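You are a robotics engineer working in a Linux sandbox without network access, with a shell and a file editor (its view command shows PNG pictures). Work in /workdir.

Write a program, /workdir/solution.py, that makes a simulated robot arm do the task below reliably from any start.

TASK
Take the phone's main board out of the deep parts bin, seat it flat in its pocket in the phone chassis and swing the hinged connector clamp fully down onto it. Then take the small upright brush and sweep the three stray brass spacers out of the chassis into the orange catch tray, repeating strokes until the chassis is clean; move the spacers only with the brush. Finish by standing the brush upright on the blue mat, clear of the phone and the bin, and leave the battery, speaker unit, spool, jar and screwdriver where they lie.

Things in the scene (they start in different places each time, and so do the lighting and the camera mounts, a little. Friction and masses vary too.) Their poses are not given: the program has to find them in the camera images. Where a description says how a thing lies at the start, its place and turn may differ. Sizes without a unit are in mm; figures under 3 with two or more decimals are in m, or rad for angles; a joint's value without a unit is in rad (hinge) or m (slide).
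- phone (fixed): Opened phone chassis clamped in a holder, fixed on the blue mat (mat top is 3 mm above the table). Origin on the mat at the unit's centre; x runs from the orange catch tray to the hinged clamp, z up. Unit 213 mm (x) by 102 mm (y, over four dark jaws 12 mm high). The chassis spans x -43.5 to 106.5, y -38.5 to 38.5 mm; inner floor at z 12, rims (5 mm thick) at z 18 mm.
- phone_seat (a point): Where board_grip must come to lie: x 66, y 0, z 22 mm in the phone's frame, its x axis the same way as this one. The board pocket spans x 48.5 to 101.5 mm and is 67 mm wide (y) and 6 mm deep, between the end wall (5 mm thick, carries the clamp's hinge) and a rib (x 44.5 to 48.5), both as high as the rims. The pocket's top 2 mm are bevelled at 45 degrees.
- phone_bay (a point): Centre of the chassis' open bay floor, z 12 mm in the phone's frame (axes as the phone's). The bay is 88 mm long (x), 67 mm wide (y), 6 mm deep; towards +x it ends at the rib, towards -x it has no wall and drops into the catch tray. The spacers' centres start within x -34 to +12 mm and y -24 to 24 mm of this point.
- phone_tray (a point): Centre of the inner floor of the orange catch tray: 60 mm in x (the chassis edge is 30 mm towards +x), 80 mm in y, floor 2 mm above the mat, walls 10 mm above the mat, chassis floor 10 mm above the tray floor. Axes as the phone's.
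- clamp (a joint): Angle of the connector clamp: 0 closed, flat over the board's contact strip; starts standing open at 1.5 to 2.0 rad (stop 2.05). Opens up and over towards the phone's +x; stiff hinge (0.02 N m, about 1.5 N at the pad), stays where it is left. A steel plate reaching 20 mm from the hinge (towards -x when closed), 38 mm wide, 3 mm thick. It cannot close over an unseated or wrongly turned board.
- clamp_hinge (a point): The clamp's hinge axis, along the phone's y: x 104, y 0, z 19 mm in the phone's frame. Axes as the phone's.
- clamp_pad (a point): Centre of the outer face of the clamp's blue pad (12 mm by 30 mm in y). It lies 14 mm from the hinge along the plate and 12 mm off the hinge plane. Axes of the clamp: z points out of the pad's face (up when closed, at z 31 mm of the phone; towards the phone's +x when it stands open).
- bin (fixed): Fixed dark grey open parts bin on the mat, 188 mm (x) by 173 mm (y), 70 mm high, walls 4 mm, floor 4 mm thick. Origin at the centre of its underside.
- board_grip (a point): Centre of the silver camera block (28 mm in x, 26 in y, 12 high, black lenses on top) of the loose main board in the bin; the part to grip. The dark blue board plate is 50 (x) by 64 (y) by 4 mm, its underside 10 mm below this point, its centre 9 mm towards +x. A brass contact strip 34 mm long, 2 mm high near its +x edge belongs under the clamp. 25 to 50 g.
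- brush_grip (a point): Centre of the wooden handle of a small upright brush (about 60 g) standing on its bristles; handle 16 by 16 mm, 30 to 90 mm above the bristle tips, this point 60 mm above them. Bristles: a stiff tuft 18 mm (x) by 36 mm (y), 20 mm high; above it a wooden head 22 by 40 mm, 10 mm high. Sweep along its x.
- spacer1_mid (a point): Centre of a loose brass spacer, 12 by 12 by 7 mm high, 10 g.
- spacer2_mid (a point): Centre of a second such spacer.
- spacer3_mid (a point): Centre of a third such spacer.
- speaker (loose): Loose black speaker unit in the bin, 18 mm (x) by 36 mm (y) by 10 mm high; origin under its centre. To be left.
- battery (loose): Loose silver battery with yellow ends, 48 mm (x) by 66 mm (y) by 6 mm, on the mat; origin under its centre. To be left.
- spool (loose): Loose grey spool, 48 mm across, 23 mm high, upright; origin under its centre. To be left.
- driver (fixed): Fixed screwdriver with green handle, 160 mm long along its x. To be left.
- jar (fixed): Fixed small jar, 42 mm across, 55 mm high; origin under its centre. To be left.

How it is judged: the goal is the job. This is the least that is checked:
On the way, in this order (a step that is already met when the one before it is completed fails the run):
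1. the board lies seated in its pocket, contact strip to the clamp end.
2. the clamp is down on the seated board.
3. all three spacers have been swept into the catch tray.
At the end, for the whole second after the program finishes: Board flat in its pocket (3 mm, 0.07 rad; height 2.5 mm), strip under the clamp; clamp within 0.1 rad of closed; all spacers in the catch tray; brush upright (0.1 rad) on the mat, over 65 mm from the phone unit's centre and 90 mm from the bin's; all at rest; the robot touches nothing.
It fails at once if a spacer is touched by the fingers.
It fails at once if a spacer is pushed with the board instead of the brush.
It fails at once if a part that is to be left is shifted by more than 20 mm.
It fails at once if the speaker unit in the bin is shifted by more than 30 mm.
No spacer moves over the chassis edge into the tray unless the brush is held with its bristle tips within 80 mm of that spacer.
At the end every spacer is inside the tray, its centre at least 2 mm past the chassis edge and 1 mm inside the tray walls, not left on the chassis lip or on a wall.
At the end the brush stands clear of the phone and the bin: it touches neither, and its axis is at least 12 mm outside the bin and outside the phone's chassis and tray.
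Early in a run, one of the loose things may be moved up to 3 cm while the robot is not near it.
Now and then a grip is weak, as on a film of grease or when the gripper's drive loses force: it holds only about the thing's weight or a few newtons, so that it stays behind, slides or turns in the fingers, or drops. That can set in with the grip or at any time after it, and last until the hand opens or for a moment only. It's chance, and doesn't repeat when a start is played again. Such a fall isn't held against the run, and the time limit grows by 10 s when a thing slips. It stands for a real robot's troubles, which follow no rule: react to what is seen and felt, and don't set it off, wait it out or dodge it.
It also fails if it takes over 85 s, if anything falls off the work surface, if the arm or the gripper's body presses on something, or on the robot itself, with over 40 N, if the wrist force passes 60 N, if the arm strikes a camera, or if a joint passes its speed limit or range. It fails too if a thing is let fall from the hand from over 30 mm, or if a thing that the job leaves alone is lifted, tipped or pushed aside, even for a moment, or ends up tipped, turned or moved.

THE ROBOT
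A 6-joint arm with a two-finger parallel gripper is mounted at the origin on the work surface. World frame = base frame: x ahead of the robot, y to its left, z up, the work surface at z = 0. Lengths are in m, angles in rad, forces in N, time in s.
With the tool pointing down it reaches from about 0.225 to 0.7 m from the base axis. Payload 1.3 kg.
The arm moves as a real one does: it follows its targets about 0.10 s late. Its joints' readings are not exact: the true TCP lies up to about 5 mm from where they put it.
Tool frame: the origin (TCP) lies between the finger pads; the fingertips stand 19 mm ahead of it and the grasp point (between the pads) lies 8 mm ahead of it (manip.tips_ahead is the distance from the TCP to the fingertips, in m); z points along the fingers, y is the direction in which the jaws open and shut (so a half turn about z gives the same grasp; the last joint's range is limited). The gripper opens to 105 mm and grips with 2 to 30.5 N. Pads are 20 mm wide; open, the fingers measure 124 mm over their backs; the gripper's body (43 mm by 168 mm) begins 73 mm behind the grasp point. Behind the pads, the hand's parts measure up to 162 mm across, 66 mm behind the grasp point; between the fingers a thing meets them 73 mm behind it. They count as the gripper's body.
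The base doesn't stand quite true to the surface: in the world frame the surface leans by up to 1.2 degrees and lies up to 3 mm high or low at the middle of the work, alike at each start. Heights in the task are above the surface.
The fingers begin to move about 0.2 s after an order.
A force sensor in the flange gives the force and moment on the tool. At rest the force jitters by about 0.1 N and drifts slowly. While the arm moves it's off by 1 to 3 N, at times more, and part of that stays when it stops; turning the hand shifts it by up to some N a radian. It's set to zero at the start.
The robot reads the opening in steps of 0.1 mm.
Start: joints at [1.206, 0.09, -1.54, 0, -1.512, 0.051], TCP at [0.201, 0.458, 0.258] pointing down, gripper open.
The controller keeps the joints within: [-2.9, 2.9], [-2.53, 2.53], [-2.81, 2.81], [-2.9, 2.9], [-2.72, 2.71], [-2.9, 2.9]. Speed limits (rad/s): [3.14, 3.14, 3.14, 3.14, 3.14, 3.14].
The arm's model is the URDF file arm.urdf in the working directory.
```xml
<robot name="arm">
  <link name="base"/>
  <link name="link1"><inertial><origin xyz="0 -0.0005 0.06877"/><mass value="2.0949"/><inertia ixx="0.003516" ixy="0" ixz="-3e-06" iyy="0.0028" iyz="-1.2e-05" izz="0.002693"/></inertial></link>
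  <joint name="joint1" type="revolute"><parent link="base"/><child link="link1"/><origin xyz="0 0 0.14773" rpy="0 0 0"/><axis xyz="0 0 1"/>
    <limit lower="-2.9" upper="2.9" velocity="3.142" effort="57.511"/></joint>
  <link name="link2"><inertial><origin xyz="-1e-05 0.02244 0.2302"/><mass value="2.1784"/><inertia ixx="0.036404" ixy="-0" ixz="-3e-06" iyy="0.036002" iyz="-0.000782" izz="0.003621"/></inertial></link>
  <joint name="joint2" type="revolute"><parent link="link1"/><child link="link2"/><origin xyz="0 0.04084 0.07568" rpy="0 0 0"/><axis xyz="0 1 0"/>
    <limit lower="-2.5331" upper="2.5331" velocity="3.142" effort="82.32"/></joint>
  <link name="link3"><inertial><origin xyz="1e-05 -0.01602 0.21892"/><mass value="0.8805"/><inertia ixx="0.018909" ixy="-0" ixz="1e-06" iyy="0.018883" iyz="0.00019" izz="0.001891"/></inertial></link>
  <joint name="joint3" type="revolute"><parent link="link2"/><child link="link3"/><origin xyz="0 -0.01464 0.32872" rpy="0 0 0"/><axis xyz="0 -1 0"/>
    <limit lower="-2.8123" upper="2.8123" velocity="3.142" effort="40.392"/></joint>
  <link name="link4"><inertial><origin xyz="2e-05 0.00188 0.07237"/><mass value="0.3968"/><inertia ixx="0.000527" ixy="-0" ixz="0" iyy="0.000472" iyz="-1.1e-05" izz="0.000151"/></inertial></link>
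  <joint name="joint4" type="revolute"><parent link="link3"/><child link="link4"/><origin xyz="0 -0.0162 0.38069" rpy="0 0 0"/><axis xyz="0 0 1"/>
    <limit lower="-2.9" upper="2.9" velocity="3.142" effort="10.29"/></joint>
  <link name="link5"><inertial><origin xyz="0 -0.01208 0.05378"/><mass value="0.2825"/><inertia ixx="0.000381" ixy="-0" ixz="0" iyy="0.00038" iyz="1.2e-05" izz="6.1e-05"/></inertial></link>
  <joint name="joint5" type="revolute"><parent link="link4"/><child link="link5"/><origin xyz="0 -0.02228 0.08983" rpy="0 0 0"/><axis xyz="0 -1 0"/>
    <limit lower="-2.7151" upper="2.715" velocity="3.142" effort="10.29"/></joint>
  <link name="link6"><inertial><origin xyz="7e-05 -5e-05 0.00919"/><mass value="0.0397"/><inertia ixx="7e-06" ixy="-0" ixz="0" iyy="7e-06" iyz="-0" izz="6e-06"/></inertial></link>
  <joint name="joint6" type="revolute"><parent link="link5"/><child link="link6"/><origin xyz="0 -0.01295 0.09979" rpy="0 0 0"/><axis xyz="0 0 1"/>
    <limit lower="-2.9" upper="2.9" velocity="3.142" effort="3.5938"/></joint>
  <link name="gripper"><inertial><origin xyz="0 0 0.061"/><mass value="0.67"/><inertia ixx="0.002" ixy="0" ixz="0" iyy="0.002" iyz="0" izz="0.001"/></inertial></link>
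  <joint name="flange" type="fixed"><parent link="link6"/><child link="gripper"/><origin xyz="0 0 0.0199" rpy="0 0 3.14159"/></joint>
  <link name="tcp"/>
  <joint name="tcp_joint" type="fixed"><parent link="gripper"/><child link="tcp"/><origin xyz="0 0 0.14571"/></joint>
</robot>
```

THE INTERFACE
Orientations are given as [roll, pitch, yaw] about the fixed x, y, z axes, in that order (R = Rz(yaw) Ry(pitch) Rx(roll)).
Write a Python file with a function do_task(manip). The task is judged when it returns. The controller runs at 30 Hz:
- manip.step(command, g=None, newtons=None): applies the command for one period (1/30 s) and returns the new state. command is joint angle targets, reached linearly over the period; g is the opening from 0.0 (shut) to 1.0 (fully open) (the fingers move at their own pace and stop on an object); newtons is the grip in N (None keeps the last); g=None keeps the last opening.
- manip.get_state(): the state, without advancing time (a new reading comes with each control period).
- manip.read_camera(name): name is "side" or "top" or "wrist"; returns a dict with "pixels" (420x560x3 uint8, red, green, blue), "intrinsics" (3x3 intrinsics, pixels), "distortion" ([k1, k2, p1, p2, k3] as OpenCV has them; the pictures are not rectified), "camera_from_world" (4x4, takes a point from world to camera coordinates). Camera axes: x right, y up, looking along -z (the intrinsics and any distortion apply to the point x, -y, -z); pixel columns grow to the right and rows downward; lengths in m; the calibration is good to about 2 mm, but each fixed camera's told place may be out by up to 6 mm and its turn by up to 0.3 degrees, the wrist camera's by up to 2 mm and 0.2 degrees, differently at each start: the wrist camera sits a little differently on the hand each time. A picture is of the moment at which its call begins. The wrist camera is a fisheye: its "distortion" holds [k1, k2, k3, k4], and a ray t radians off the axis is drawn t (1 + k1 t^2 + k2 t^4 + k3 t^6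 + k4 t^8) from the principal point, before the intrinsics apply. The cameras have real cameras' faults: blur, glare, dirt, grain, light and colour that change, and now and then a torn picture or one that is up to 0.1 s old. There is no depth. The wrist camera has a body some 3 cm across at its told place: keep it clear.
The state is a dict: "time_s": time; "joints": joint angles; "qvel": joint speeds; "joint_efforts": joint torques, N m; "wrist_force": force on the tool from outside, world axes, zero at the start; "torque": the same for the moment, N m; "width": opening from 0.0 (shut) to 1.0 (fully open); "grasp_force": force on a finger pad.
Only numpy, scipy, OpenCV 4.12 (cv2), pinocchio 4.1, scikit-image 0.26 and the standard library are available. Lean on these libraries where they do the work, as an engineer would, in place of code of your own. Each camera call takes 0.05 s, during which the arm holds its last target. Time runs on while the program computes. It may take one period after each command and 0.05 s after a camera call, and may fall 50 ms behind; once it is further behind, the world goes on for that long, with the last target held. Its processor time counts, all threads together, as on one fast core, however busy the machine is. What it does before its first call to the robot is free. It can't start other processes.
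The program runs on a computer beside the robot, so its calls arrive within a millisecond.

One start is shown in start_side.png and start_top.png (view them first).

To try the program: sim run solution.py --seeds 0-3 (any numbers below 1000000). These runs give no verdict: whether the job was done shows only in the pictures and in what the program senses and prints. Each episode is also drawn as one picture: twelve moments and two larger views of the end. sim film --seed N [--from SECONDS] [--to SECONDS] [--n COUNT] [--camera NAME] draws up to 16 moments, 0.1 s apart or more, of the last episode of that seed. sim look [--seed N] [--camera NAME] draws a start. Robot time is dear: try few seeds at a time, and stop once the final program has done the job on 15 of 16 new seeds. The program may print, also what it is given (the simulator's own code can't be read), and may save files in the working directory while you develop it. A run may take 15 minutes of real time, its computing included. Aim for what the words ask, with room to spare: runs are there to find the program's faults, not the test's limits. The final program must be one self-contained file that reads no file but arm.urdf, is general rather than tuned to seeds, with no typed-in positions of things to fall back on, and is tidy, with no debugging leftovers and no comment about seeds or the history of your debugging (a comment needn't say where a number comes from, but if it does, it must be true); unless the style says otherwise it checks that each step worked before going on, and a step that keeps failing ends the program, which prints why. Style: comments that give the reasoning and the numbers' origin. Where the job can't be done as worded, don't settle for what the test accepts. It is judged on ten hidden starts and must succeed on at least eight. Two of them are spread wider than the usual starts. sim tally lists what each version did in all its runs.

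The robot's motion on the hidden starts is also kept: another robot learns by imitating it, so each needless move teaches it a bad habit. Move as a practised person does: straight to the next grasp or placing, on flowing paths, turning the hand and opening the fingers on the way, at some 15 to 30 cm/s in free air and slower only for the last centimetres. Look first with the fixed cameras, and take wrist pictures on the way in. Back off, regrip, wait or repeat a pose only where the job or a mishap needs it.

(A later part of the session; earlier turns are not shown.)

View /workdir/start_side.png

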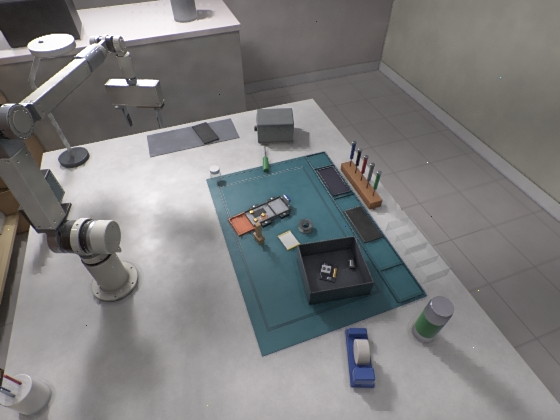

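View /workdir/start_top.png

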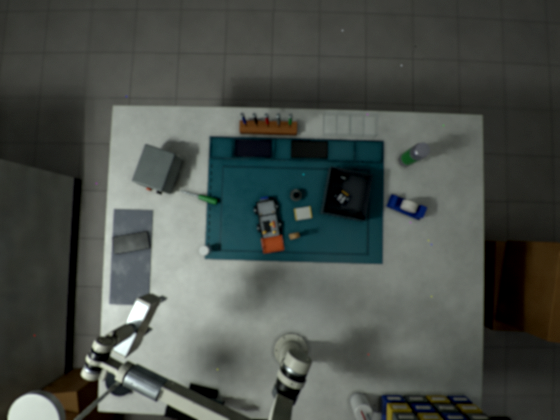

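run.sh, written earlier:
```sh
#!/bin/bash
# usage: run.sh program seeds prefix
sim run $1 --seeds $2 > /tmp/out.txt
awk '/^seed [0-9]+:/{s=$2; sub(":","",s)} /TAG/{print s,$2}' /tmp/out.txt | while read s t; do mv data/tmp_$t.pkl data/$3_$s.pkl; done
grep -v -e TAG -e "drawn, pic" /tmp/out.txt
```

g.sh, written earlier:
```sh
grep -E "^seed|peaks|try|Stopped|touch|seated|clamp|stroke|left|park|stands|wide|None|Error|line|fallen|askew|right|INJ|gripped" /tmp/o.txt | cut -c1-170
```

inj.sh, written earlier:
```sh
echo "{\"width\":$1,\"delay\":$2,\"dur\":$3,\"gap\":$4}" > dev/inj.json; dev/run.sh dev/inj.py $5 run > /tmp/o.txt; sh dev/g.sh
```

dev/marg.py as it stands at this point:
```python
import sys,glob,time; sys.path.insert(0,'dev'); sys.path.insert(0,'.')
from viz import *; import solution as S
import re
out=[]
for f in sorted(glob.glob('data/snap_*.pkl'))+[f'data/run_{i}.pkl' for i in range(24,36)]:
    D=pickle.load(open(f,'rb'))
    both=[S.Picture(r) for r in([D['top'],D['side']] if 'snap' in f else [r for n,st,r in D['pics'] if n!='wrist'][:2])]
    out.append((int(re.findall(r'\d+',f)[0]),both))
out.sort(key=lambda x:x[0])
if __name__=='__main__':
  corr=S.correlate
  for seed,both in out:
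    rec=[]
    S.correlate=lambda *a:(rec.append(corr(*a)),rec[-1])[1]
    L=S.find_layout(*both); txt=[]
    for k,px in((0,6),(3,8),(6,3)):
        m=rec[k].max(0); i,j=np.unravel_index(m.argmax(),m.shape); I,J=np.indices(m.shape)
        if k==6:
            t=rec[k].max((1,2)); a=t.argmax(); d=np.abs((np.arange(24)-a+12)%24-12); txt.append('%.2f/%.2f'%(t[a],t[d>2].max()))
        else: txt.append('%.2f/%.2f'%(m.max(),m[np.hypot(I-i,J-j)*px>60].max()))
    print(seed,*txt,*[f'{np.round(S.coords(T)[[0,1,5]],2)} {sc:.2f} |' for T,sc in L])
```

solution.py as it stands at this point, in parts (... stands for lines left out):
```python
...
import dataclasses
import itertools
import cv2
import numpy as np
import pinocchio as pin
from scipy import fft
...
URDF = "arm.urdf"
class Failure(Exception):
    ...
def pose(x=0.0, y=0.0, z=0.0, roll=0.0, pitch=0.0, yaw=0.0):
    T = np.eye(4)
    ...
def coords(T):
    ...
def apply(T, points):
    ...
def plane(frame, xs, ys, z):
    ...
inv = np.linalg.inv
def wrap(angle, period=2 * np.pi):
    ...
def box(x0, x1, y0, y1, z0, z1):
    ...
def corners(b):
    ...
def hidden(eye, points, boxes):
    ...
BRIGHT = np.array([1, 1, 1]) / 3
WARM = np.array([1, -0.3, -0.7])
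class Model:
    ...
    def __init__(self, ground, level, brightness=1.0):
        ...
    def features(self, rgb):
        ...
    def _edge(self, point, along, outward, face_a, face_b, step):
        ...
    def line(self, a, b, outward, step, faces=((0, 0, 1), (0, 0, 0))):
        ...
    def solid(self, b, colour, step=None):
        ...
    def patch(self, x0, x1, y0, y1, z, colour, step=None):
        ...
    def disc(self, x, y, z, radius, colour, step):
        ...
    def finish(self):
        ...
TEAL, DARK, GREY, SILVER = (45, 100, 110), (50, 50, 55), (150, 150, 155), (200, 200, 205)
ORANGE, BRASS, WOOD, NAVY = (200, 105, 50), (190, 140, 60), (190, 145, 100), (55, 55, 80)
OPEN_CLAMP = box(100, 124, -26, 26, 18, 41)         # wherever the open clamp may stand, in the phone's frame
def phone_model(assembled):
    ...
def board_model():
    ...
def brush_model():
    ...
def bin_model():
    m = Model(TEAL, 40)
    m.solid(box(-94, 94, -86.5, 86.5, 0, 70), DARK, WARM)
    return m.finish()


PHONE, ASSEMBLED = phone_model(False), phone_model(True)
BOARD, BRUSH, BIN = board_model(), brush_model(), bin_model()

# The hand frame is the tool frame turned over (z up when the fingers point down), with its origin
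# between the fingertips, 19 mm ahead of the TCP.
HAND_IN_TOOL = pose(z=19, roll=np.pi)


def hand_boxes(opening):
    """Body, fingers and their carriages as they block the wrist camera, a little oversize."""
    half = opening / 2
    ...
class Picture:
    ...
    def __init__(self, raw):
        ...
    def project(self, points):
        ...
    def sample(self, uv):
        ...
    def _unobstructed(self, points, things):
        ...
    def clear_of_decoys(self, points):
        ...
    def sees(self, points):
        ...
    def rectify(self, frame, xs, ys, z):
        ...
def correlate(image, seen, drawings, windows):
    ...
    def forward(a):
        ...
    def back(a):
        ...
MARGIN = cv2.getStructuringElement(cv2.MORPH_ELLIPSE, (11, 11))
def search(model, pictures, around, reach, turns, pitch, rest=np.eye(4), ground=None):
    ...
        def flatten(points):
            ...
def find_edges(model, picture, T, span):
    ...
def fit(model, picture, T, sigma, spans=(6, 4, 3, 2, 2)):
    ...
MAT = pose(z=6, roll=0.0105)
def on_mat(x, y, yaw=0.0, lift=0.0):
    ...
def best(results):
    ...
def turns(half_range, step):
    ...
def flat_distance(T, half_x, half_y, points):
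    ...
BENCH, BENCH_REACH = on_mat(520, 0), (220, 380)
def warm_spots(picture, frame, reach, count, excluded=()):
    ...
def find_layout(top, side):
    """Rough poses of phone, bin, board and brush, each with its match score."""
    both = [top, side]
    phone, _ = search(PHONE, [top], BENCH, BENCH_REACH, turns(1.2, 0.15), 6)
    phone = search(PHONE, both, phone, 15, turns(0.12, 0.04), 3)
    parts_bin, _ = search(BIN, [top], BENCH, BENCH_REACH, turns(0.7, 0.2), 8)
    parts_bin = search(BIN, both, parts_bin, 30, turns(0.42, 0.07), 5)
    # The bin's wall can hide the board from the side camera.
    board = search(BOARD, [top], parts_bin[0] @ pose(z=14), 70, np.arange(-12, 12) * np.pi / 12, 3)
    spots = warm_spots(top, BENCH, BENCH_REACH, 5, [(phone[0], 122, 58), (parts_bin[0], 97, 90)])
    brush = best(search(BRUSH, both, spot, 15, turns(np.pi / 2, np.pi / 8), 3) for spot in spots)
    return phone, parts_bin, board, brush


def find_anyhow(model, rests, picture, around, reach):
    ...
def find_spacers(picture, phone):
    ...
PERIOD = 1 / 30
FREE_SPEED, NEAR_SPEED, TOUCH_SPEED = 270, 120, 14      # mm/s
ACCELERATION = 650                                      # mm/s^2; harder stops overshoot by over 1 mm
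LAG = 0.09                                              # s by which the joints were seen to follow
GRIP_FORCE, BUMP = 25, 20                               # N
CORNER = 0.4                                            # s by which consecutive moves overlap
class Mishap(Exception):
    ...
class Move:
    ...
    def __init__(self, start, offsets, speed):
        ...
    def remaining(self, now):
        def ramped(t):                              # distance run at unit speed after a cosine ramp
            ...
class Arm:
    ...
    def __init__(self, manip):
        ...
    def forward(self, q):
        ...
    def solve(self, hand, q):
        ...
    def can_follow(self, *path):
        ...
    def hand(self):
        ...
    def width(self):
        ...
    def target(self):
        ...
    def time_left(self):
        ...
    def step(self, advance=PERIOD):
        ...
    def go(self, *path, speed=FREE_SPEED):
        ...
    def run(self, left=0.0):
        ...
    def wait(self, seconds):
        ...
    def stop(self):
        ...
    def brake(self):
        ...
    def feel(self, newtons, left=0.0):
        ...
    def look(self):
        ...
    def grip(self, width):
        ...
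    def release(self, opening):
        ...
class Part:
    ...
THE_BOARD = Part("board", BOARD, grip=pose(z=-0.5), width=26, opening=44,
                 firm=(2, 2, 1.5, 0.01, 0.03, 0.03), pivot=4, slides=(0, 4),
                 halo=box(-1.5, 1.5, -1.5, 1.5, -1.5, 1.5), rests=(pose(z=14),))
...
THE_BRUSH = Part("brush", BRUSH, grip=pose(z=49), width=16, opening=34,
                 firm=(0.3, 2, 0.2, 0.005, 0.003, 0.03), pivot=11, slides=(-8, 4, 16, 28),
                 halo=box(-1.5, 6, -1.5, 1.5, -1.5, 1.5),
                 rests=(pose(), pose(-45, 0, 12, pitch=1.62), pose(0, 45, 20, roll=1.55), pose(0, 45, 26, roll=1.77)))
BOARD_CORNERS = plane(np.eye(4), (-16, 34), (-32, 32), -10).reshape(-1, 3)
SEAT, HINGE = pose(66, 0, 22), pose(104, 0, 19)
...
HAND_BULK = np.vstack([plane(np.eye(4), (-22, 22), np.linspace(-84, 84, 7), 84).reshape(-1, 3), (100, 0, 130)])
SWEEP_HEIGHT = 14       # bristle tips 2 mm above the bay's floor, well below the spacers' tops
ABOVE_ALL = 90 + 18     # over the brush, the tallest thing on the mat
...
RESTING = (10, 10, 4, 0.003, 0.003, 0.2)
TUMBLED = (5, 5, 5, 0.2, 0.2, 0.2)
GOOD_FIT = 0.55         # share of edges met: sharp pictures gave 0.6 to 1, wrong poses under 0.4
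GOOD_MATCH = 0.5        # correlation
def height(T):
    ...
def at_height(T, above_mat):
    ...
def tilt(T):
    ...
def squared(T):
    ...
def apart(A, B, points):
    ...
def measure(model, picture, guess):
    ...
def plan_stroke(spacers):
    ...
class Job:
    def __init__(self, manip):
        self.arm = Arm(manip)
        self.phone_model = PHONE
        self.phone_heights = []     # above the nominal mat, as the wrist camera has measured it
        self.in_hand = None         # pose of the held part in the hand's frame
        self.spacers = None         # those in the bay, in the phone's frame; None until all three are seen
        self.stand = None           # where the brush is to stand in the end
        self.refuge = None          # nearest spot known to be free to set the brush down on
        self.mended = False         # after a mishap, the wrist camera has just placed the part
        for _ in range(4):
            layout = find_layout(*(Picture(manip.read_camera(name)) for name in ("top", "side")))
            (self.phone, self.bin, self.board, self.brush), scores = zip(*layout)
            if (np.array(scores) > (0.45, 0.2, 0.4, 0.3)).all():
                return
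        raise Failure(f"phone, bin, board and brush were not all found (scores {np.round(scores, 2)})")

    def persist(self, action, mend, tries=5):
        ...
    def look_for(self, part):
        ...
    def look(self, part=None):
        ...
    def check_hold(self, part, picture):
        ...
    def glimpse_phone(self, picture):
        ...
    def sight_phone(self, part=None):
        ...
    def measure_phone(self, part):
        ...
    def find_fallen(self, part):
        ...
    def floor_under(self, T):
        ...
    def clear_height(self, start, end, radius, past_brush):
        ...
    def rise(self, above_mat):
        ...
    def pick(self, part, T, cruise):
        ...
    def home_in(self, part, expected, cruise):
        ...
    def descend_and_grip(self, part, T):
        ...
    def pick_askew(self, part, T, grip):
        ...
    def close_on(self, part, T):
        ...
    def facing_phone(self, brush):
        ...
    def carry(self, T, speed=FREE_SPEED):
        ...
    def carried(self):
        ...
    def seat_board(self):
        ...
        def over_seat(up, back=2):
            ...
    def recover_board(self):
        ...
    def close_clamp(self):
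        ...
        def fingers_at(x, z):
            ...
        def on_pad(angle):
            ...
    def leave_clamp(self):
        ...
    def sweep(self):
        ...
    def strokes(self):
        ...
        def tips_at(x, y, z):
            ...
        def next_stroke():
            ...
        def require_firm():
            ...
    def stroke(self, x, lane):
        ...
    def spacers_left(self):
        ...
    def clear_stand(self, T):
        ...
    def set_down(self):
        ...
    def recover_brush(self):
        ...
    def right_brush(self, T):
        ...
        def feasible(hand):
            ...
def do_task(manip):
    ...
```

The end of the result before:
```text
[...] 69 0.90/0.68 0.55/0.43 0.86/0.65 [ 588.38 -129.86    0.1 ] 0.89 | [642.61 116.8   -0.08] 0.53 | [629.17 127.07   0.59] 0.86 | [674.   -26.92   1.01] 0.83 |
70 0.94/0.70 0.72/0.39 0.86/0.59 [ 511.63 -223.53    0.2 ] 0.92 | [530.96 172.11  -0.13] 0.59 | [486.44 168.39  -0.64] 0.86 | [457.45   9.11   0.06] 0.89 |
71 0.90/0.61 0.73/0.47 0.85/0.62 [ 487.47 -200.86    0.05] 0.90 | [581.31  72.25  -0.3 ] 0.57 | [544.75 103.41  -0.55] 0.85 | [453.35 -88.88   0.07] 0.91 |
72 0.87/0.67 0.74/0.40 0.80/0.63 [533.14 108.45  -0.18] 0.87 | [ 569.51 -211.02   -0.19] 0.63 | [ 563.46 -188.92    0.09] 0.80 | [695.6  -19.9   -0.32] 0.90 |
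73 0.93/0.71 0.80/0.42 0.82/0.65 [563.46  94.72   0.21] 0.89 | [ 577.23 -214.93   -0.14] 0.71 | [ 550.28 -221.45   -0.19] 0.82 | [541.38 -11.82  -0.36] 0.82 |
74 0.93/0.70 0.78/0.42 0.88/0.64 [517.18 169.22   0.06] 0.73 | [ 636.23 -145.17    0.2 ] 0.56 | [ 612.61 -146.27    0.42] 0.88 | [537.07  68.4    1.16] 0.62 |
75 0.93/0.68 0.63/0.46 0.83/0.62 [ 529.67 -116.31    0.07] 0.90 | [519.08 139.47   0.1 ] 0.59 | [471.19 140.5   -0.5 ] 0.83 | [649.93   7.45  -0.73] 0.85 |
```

```bash
cd /workdir && cat > dev/lay3.py <<'E'
import sys; sys.path.insert(0,'dev')
from marg import *
ims=[]
for seed,both in out:
  if str(seed) in sys.argv[1:]:
    L=S.find_layout(*both)
    for pic in both:
        xs,ys=np.arange(260,-180,-1.6),np.arange(380,-380,-1.6)
        im=pic.rectify(S.BENCH,xs,ys,14); im=(255*np.clip(im/np.percentile(im,97),0,1)**.6).astype(np.uint8)[...,::-1].copy()
        for (T,sc),b in zip(L,[(-106,106,-40,40),(-94,94,-86,86),(-16,34,-32,32),(-11,11,-20,20)]):
            P=S.apply(S.inv(S.BENCH)@T,[(b[0],b[2],0),(b[1],b[2],0),(b[1]+6,0,0),(b[1],b[3],0),(b[0],b[3],0)])
            cv2.polylines(im,[np.c_[(380-P[:,1])/1.6,(260-P[:,0])/1.6].astype(np.int32)],True,(0,255,0))
        ims.append(label(im,str(seed)))
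tile(ims,4)
E
python3 dev/lay3.py 23 46 50 60 61 65 66 68 74 24
```

View /workdir/pics/m.png

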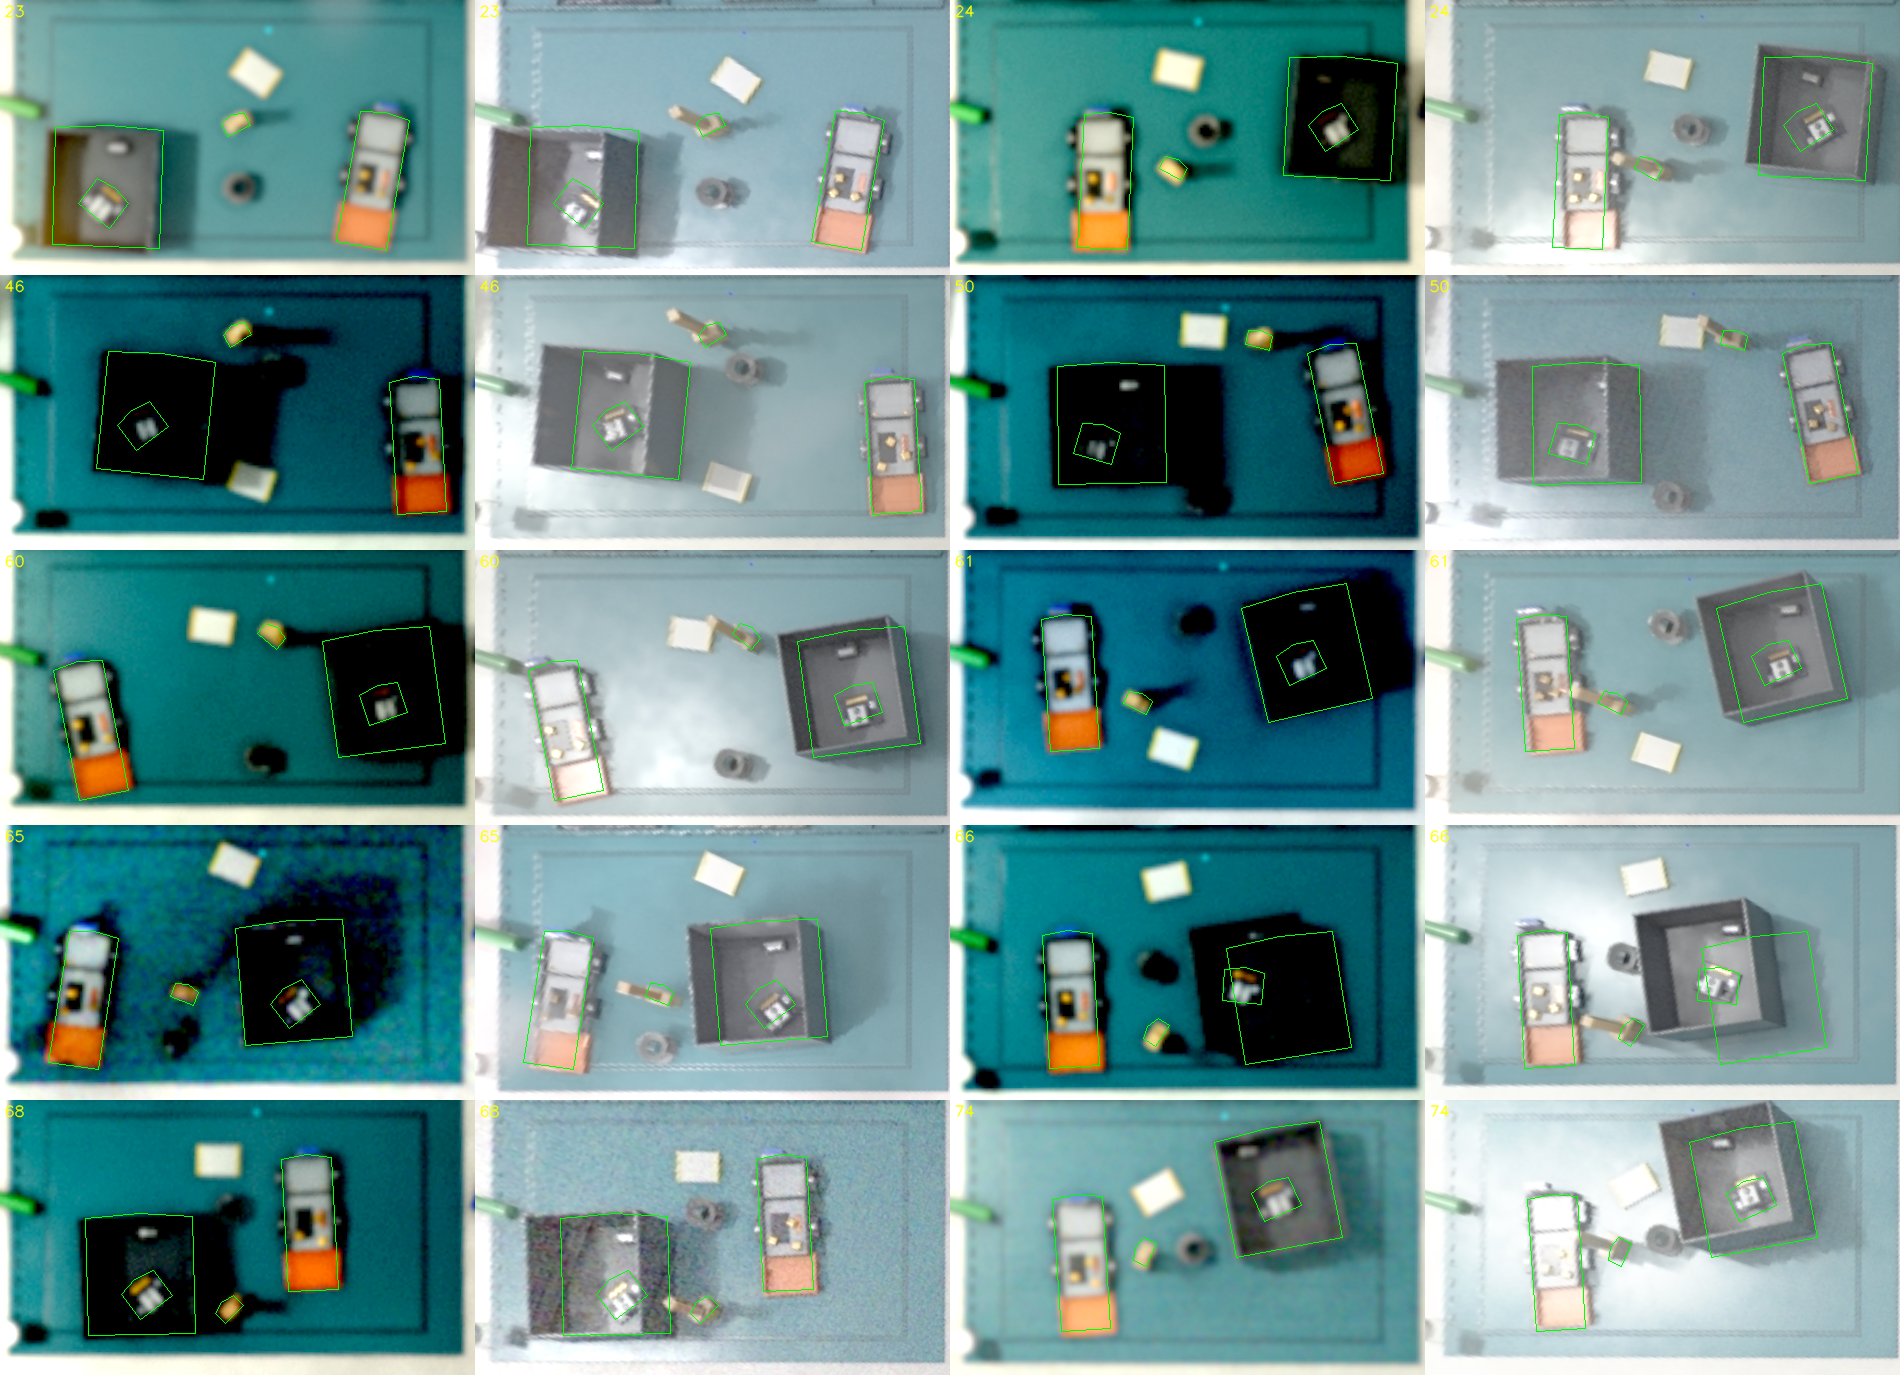

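```bash
cd /workdir && python3 - <<'E'
s=open('solution.py').read()
old=s[s.index("    parts_bin, _ = search(BIN, [top]"):s.index("    spots = warm_spots(top")]
new='''    # From the top, the bin can be as black as its shadow and the board's strip lost in the dark.
    parts_bin, _ = search(BIN, both, BENCH, BENCH_REACH, turns(0.7, 0.2), 8)
    parts_bin = search(BIN, both, parts_bin, 30, turns(0.42, 0.07), 5)
    side.blockers.append((parts_bin[0], BIN_WALLS))
    board = search(BOARD, both, parts_bin[0] @ pose(z=14), 70, np.arange(-12, 12) * np.pi / 12, 3)
'''
s=s.replace(old,new)
s=s.replace('''BOARD, BRUSH, BIN = board_model(), brush_model(), bin_model()
''','''BOARD, BRUSH, BIN = board_model(), brush_model(), bin_model()
BIN_WALLS = [box(-94, 94, 82.5, 86.5, 0, 70), box(-94, 94, -82.5, -86.5, 0, 70),
             box(90, 94, -86.5, 86.5, 0, 70), box(-94, -90, -86.5, 86.5, 0, 70)]
''')
open('solution.py','w').write(s)
s=open('dev/marg.py').read()
s=s[:s.index("  corr=S.correlate")]+'''  corr=S.correlate; dil=lambda M:np.array([0.8*cv2.dilate(m,np.ones((3,3)))+.2*m for m in M]); rows=[]
  for seed,both in out:
    rec=[]
    S.correlate=lambda *a:(rec.append(corr(*a)),rec[-1])[1]
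    t=time.process_time(); L=S.find_layout(*both); t=time.process_time()-t
    m=(dil(rec[3])+dil(rec[4])).max(0)/2; i,j=np.unravel_index(m.argmax(),m.shape); I,J=np.indices(m.shape); b=m.max(),m[np.hypot(I-i,J-j)*8>50].max()
    u=(dil(rec[7])+dil(rec[8])).max((1,2))/2; a=u.argmax(); d=np.abs((np.arange(24)-a+12)%24-12)
    rel=S.coords(S.inv(L[1][0])@L[2][0])
    rows.append((seed,*b,u[a],u[d>2].max(),rec[8].max(),*rel[[0,1,5]],t,*[sc for T,sc in L]))
  R=np.array(rows); np.set_printoptions(precision=2)
  print(R[np.argsort(R[:,1]-R[:,2])[:8]]); print(R[np.argsort(R[:,3]-R[:,4])[:8]]); print(R.min(0)); print(R.max(0))
'''
open('dev/marg.py','w').write(s)
E
python3 dev/marg.py
```

```text
[[ 66.     0.49   0.44   0.6    0.5    0.56 -13.33  23.97  -0.46   0.12   0.79   0.46   0.6    0.77]
 [ 23.     0.41   0.34   0.64   0.47   0.52 -36.7   11.09  -0.62   0.12   0.92   0.46   0.64   0.92]
 [ 50.     0.63   0.55   0.57   0.45   0.55 -36.89  26.31  -0.3    0.14   0.88   0.64   0.57   0.83]
 [ 68.     0.52   0.44   0.73   0.56   0.61 -40.54 -11.63   0.64   0.13   0.9    0.56   0.73   0.9 ]
 [ 47.     0.58   0.48   0.72   0.58   0.67 -39.38  18.71  -0.     0.13   0.89   0.58   0.72   0.9 ]
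 [ 69.     0.52   0.41   0.78   0.6    0.7  -14.42  11.91   0.61   0.13   0.89   0.53   0.78   0.84]
 [ 58.     0.52   0.41   0.69   0.54   0.58  -9.64   3.65   0.58   0.13   0.89   0.49   0.69   0.9 ]
 [  4.     0.49   0.37   0.62   0.46   0.53 -28.14  24.35  -0.21   0.13   0.91   0.5    0.62   0.9 ]]
[[ 24.     0.58   0.41   0.63   0.56   0.68 -17.29  -0.72   0.66   0.13   0.72   0.61   0.63   0.79]
 [ 46.     0.56   0.42   0.57   0.49   0.59 -22.96  18.6    0.66   0.12   0.89   0.59   0.57   0.9 ]
 [ 61.     0.7    0.51   0.63   0.55   0.64 -22.51   7.61   0.15   0.13   0.86   0.69   0.63   0.77]
 [ 26.     0.52   0.34   0.55   0.47   0.59 -30.37   4.81   0.63   0.13   0.91   0.53   0.55   0.84]
 [ 21.     0.56   0.41   0.69   0.59   0.73 -24.05 -11.13   0.71   0.12   0.88   0.58   0.69   0.87]
 [ 66.     0.49   0.44   0.6    0.5    0.56 -13.33  23.97  -0.46   0.12   0.79   0.46   0.6    0.77]
 [ 50.     0.63   0.55   0.57   0.45   0.55 -36.89  26.31  -0.3    0.14   0.88   0.64   0.57   0.83]
 [ 43.     0.51   0.34   0.57   0.44   0.5  -30.04  25.95  -0.26   0.13   0.9    0.5    0.57   0.89]]
[  0.     0.41   0.31   0.55   0.43   0.5  -47.19 -15.29  -0.73   0.12   0.66   0.45   0.55   0.62]
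[75.    0.74  0.55  0.81  0.6   0.74 -8.67 26.31  0.73  0.14  0.93  0.72  0.81  0.95]
```

```bash
cd /workdir && sed -i 's/(0.45, 0.2, 0.4, 0.3)/(0.45, 0.25, 0.3, 0.4)/' solution.py && dev/run.sh dev/rec.py 26-26 run > /tmp/o.txt; sh dev/g.sh; grep "glimpse b" /tmp/o.txt; dev/run.sh dev/rec.py 66-66 run > /tmp/o.txt; sh dev/g.sh; grep "glimpse b" /tmp/o.txt; echo SLIDE; sh dev/inj.sh 16 3.9 0.1 0.9 33-33; echo TOPPLE;  sh dev/inj.sh 16 1.05 0.3 6 22-22
```

```text
seed 26: ran (23.25 s, 0.08 s of it while the program computed)
  peaks (forces smoothed over 0.04 s; joint_speed as a share of its limit): {'wrist_N': 9.69, 'joint_speed': 0.48}
    3.00 gripped [ 1.001 -0.456  2.409 -0.001 -0.004 -0.   ] 12.1 25.63635065676756 24.956961572170258
    7.30 touch [-0.042 -0.448  0.592 -0.001 -0.002 -0.   ]
    7.90 seated [ 0.535 -0.565 -0.169 -0.001  0.003  0.006] [0.712 0.679 0.307] 0.9537037037037037
    10.32 clamp [85.761 -0.012 30.044 -0.001 -0.003  0.001] 31.3
    13.13 gripped [  0.24    0.052 -48.115   0.     -0.001   0.   ] 49.6 15.810965162764136 24.947754442691803
    14.42 stroke 29.5 12.5
    16.42 left [array([-13., -15.])] 0.0
    16.60 stroke 10.5 -12.5
    18.45 left [] 0.0
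    20.75 park [ 0.463  0.519 -0.197  0.001 -0.001 -0.   ]
    21.75 stands [ 1.133  0.629 -0.061 -0.002  0.005  0.001] 0.8666666666666667
    1.43 glimpse board [465.627 185.558   0.666] 0.86
    1.65 glimpse board [465.323 185.856   0.666] 0.86
    11.55 glimpse brush [461.632 -51.551  -0.444] 0.62
    11.77 glimpse brush [462.369 -51.868  -0.51 ] 0.63
    11.98 glimpse brush [461.369 -51.856  -0.605] 0.88
seed 66: ran (23.19 s, 0.09 s of it while the program computed)
  peaks (forces smoothed over 0.04 s; joint_speed as a share of its limit): {'wrist_N': 9.01, 'joint_speed': 0.55}
    4.11 gripped [ 0.73   0.132  2.291  0.001 -0.003 -0.   ] 12.1 25.63635065676756 24.98078852891922
    7.64 touch [-0.045  0.144  0.384  0.    -0.002  0.   ]
    8.24 seated [ 0.693  0.353  0.56  -0.002  0.009  0.007] [0.832 0.573 0.788] 0.8938053097345132
    10.59 clamp [86.268  0.023 30.798  0.001 -0.004 -0.   ] 29.9
    13.34 gripped [  0.691  -0.329 -48.077  -0.001  -0.001   0.   ] 47.3 15.810965162764136 24.95161324739456
    14.56 stroke 32.5 12.5
    16.59 left [array([-19., -17.])] 0.0
    16.77 stroke 4.5 -12.5
    18.56 left [] 0.0
    20.69 park [ 0.041 -0.821 -1.15  -0.001 -0.001 -0.001]
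    21.69 stands [ 0.784 -0.926 -0.091  0.001  0.006  0.004] 0.9666666666666667
    2.54 glimpse board [520.258 -82.279  -0.342] 0.88
    2.76 glimpse board [520.473 -81.695  -0.328] 0.87
    11.69 glimpse brush [427.497  26.666   0.758] 0.27
    11.91 glimpse brush [459.333  40.339   0.937] 0.95
    12.12 glimpse brush [459.257  39.172   1.113] 0.97
SLIDE
seed 33: ran (22.77 s, 0.25 s of it while the program computed)
  peaks (forces smoothed over 0.04 s; joint_speed as a share of its limit): {'wrist_N': 8.45, 'joint_speed': 0.4}
    4.19 gripped [ 1.383  0.067  2.436  0.001 -0.004 -0.001] 12.2 25.749286122215874 24.99831050634384
    7.69 touch [-0.234  0.221  0.253  0.    -0.001  0.   ]
    8.32 seated [ 0.006  0.423  0.004  0.014 -0.021 -0.003] [0.322 0.619 1.169] 0.9914529914529915
    10.68 clamp [86.1    0.184 30.701  0.001 -0.004 -0.   ] 29.9
    12.88 gripped [  0.664  -1.414 -50.455  -0.002   0.001  -0.002] 49.7 15.810965162764136 24.962909817695618
    13.79 stroke 29.5 -11.5
    15.79 left [array([-32.,  18.])] 0.0
    15.97 stroke -8.5 12.5
    16.57   wide [  4.167   0.515 -49.903  -0.003  -0.094   0.004] 0.88
    17.77 left [] 0.0
    20.27 park [ 0.21  -0.105 -4.739 -0.    -0.     0.   ]
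    21.27 stands [ 1.694  0.326 -0.938 -0.003 -0.006 -0.006] 0.9387755102040817
TOPPLE
seed 22: ran (46.18 s, 1.88 s of it while the program computed)
  peaks (forces smoothed over 0.04 s; joint_speed as a share of its limit): {'wrist_N': 23.76, 'joint_speed': 0.5}
    4.03 gripped [ 0.581 -0.626  2.44  -0.002 -0.003 -0.   ] 12.1 25.63635065676756 24.9952232837677
    7.57 touch [-0.275  0.045  0.478 -0.    -0.001  0.   ]
    8.17 seated [-0.267  0.199  0.451  0.002 -0.007  0.   ] [0.211 0.23  0.747] 0.9911504424778761
    10.52 clamp [86.271  0.053 30.843  0.001 -0.004 -0.   ] 29.7
    12.78 gripped [  0.457   0.479 -47.727   0.002  -0.001   0.   ] 46.5 15.810965162764136 24.98189002275467
    13.77 INJECT
    13.97 stroke 30.5 12.5
    14.58   wide [ 14.543   0.29  -49.921   0.004  -0.015  -0.006] 0.44
    15.91 left [array([-15.,  -9.]), array([ 9., 15.]), array([-30.,  16.])] 14.94669654559629
    16.09 stroke 32.5 4.0
    16.86   wide [ 24.278   2.349 -23.271  -0.006  -0.239   0.003] 0.36
    18.80 left [array([-30.,  16.]), array([ 8., 15.]), array([-24., -21.])] 0.0
    18.98 stroke 31.5 12.5
    19.45 sweep, try 1: the hand ran into something
    19.65   wide [ 24.328   0.609 -27.128   0.003  -0.272  -0.005] 0.39
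    20.45 park [ 0.031 -0.792  1.874 -0.001 -0.    -0.001]
    21.38 stands [ 2.045 -5.379  0.569 -0.059  0.032  0.151] 0.12903225806451613
    21.47 stands [-5.578 -6.462  1.118 -0.118  0.027  0.196] 0.18888888888888888
    21.55 stands [ 4.268 -5.568  0.315 -0.081  0.034  0.213] 0.11827956989247312
    21.55 sweep, try 2: the brush does not stand upright
    22.47 fallen [624.67   76.701  10.845   1.703   1.258  -2.403] 0.7121212121212122
    23.10 fallen [626.098  79.224  12.647  -0.102   1.397   1.992] 0.9419354838709677
    23.10 right 0.8 -1 0 [598.47  126.973  22.276  -0.021   0.598   2.08 ] [714.531  55.522  61.383   0.004  -0.81    1.301]
    26.67 askew [627.093  80.538  15.099   0.063   1.331   2.144] 0.8241758241758241
    28.02 gripped [-40.127   0.053 -38.788  -0.      0.801  -0.   ] 20.9 15.69802969731582 24.97366726398468
    30.05   wide [-35.851   0.034 -32.628  -0.002   0.787  -0.003] 0.83
    31.68 park [ 0.271 -0.413 -1.167 -0.001 -0.001  0.   ]
    32.64 stands [ 2.437 -1.17  -0.05  -0.005 -0.022  0.001] 0.8214285714285714
    34.52 gripped [  0.448  -0.445 -47.152  -0.002  -0.001   0.   ] 46.0 15.810965162764136 24.987748861312866
    35.91 stroke 28.5 12.5
    37.91 left [array([-29., -22.])] 0.0
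    38.09 stroke -5.5 -12.5
    39.71 left [array([-47.,  16.])] 0.0
    39.89 stroke -23.5 12.5
    41.27 left [] 0.0
    43.67 park [ 0.609  0.302 -0.039  0.001 -0.001 -0.   ]
    44.67 stands [ 0.972  0.303 -0.556 -0.003  0.001 -0.002] 0.9333333333333333
```

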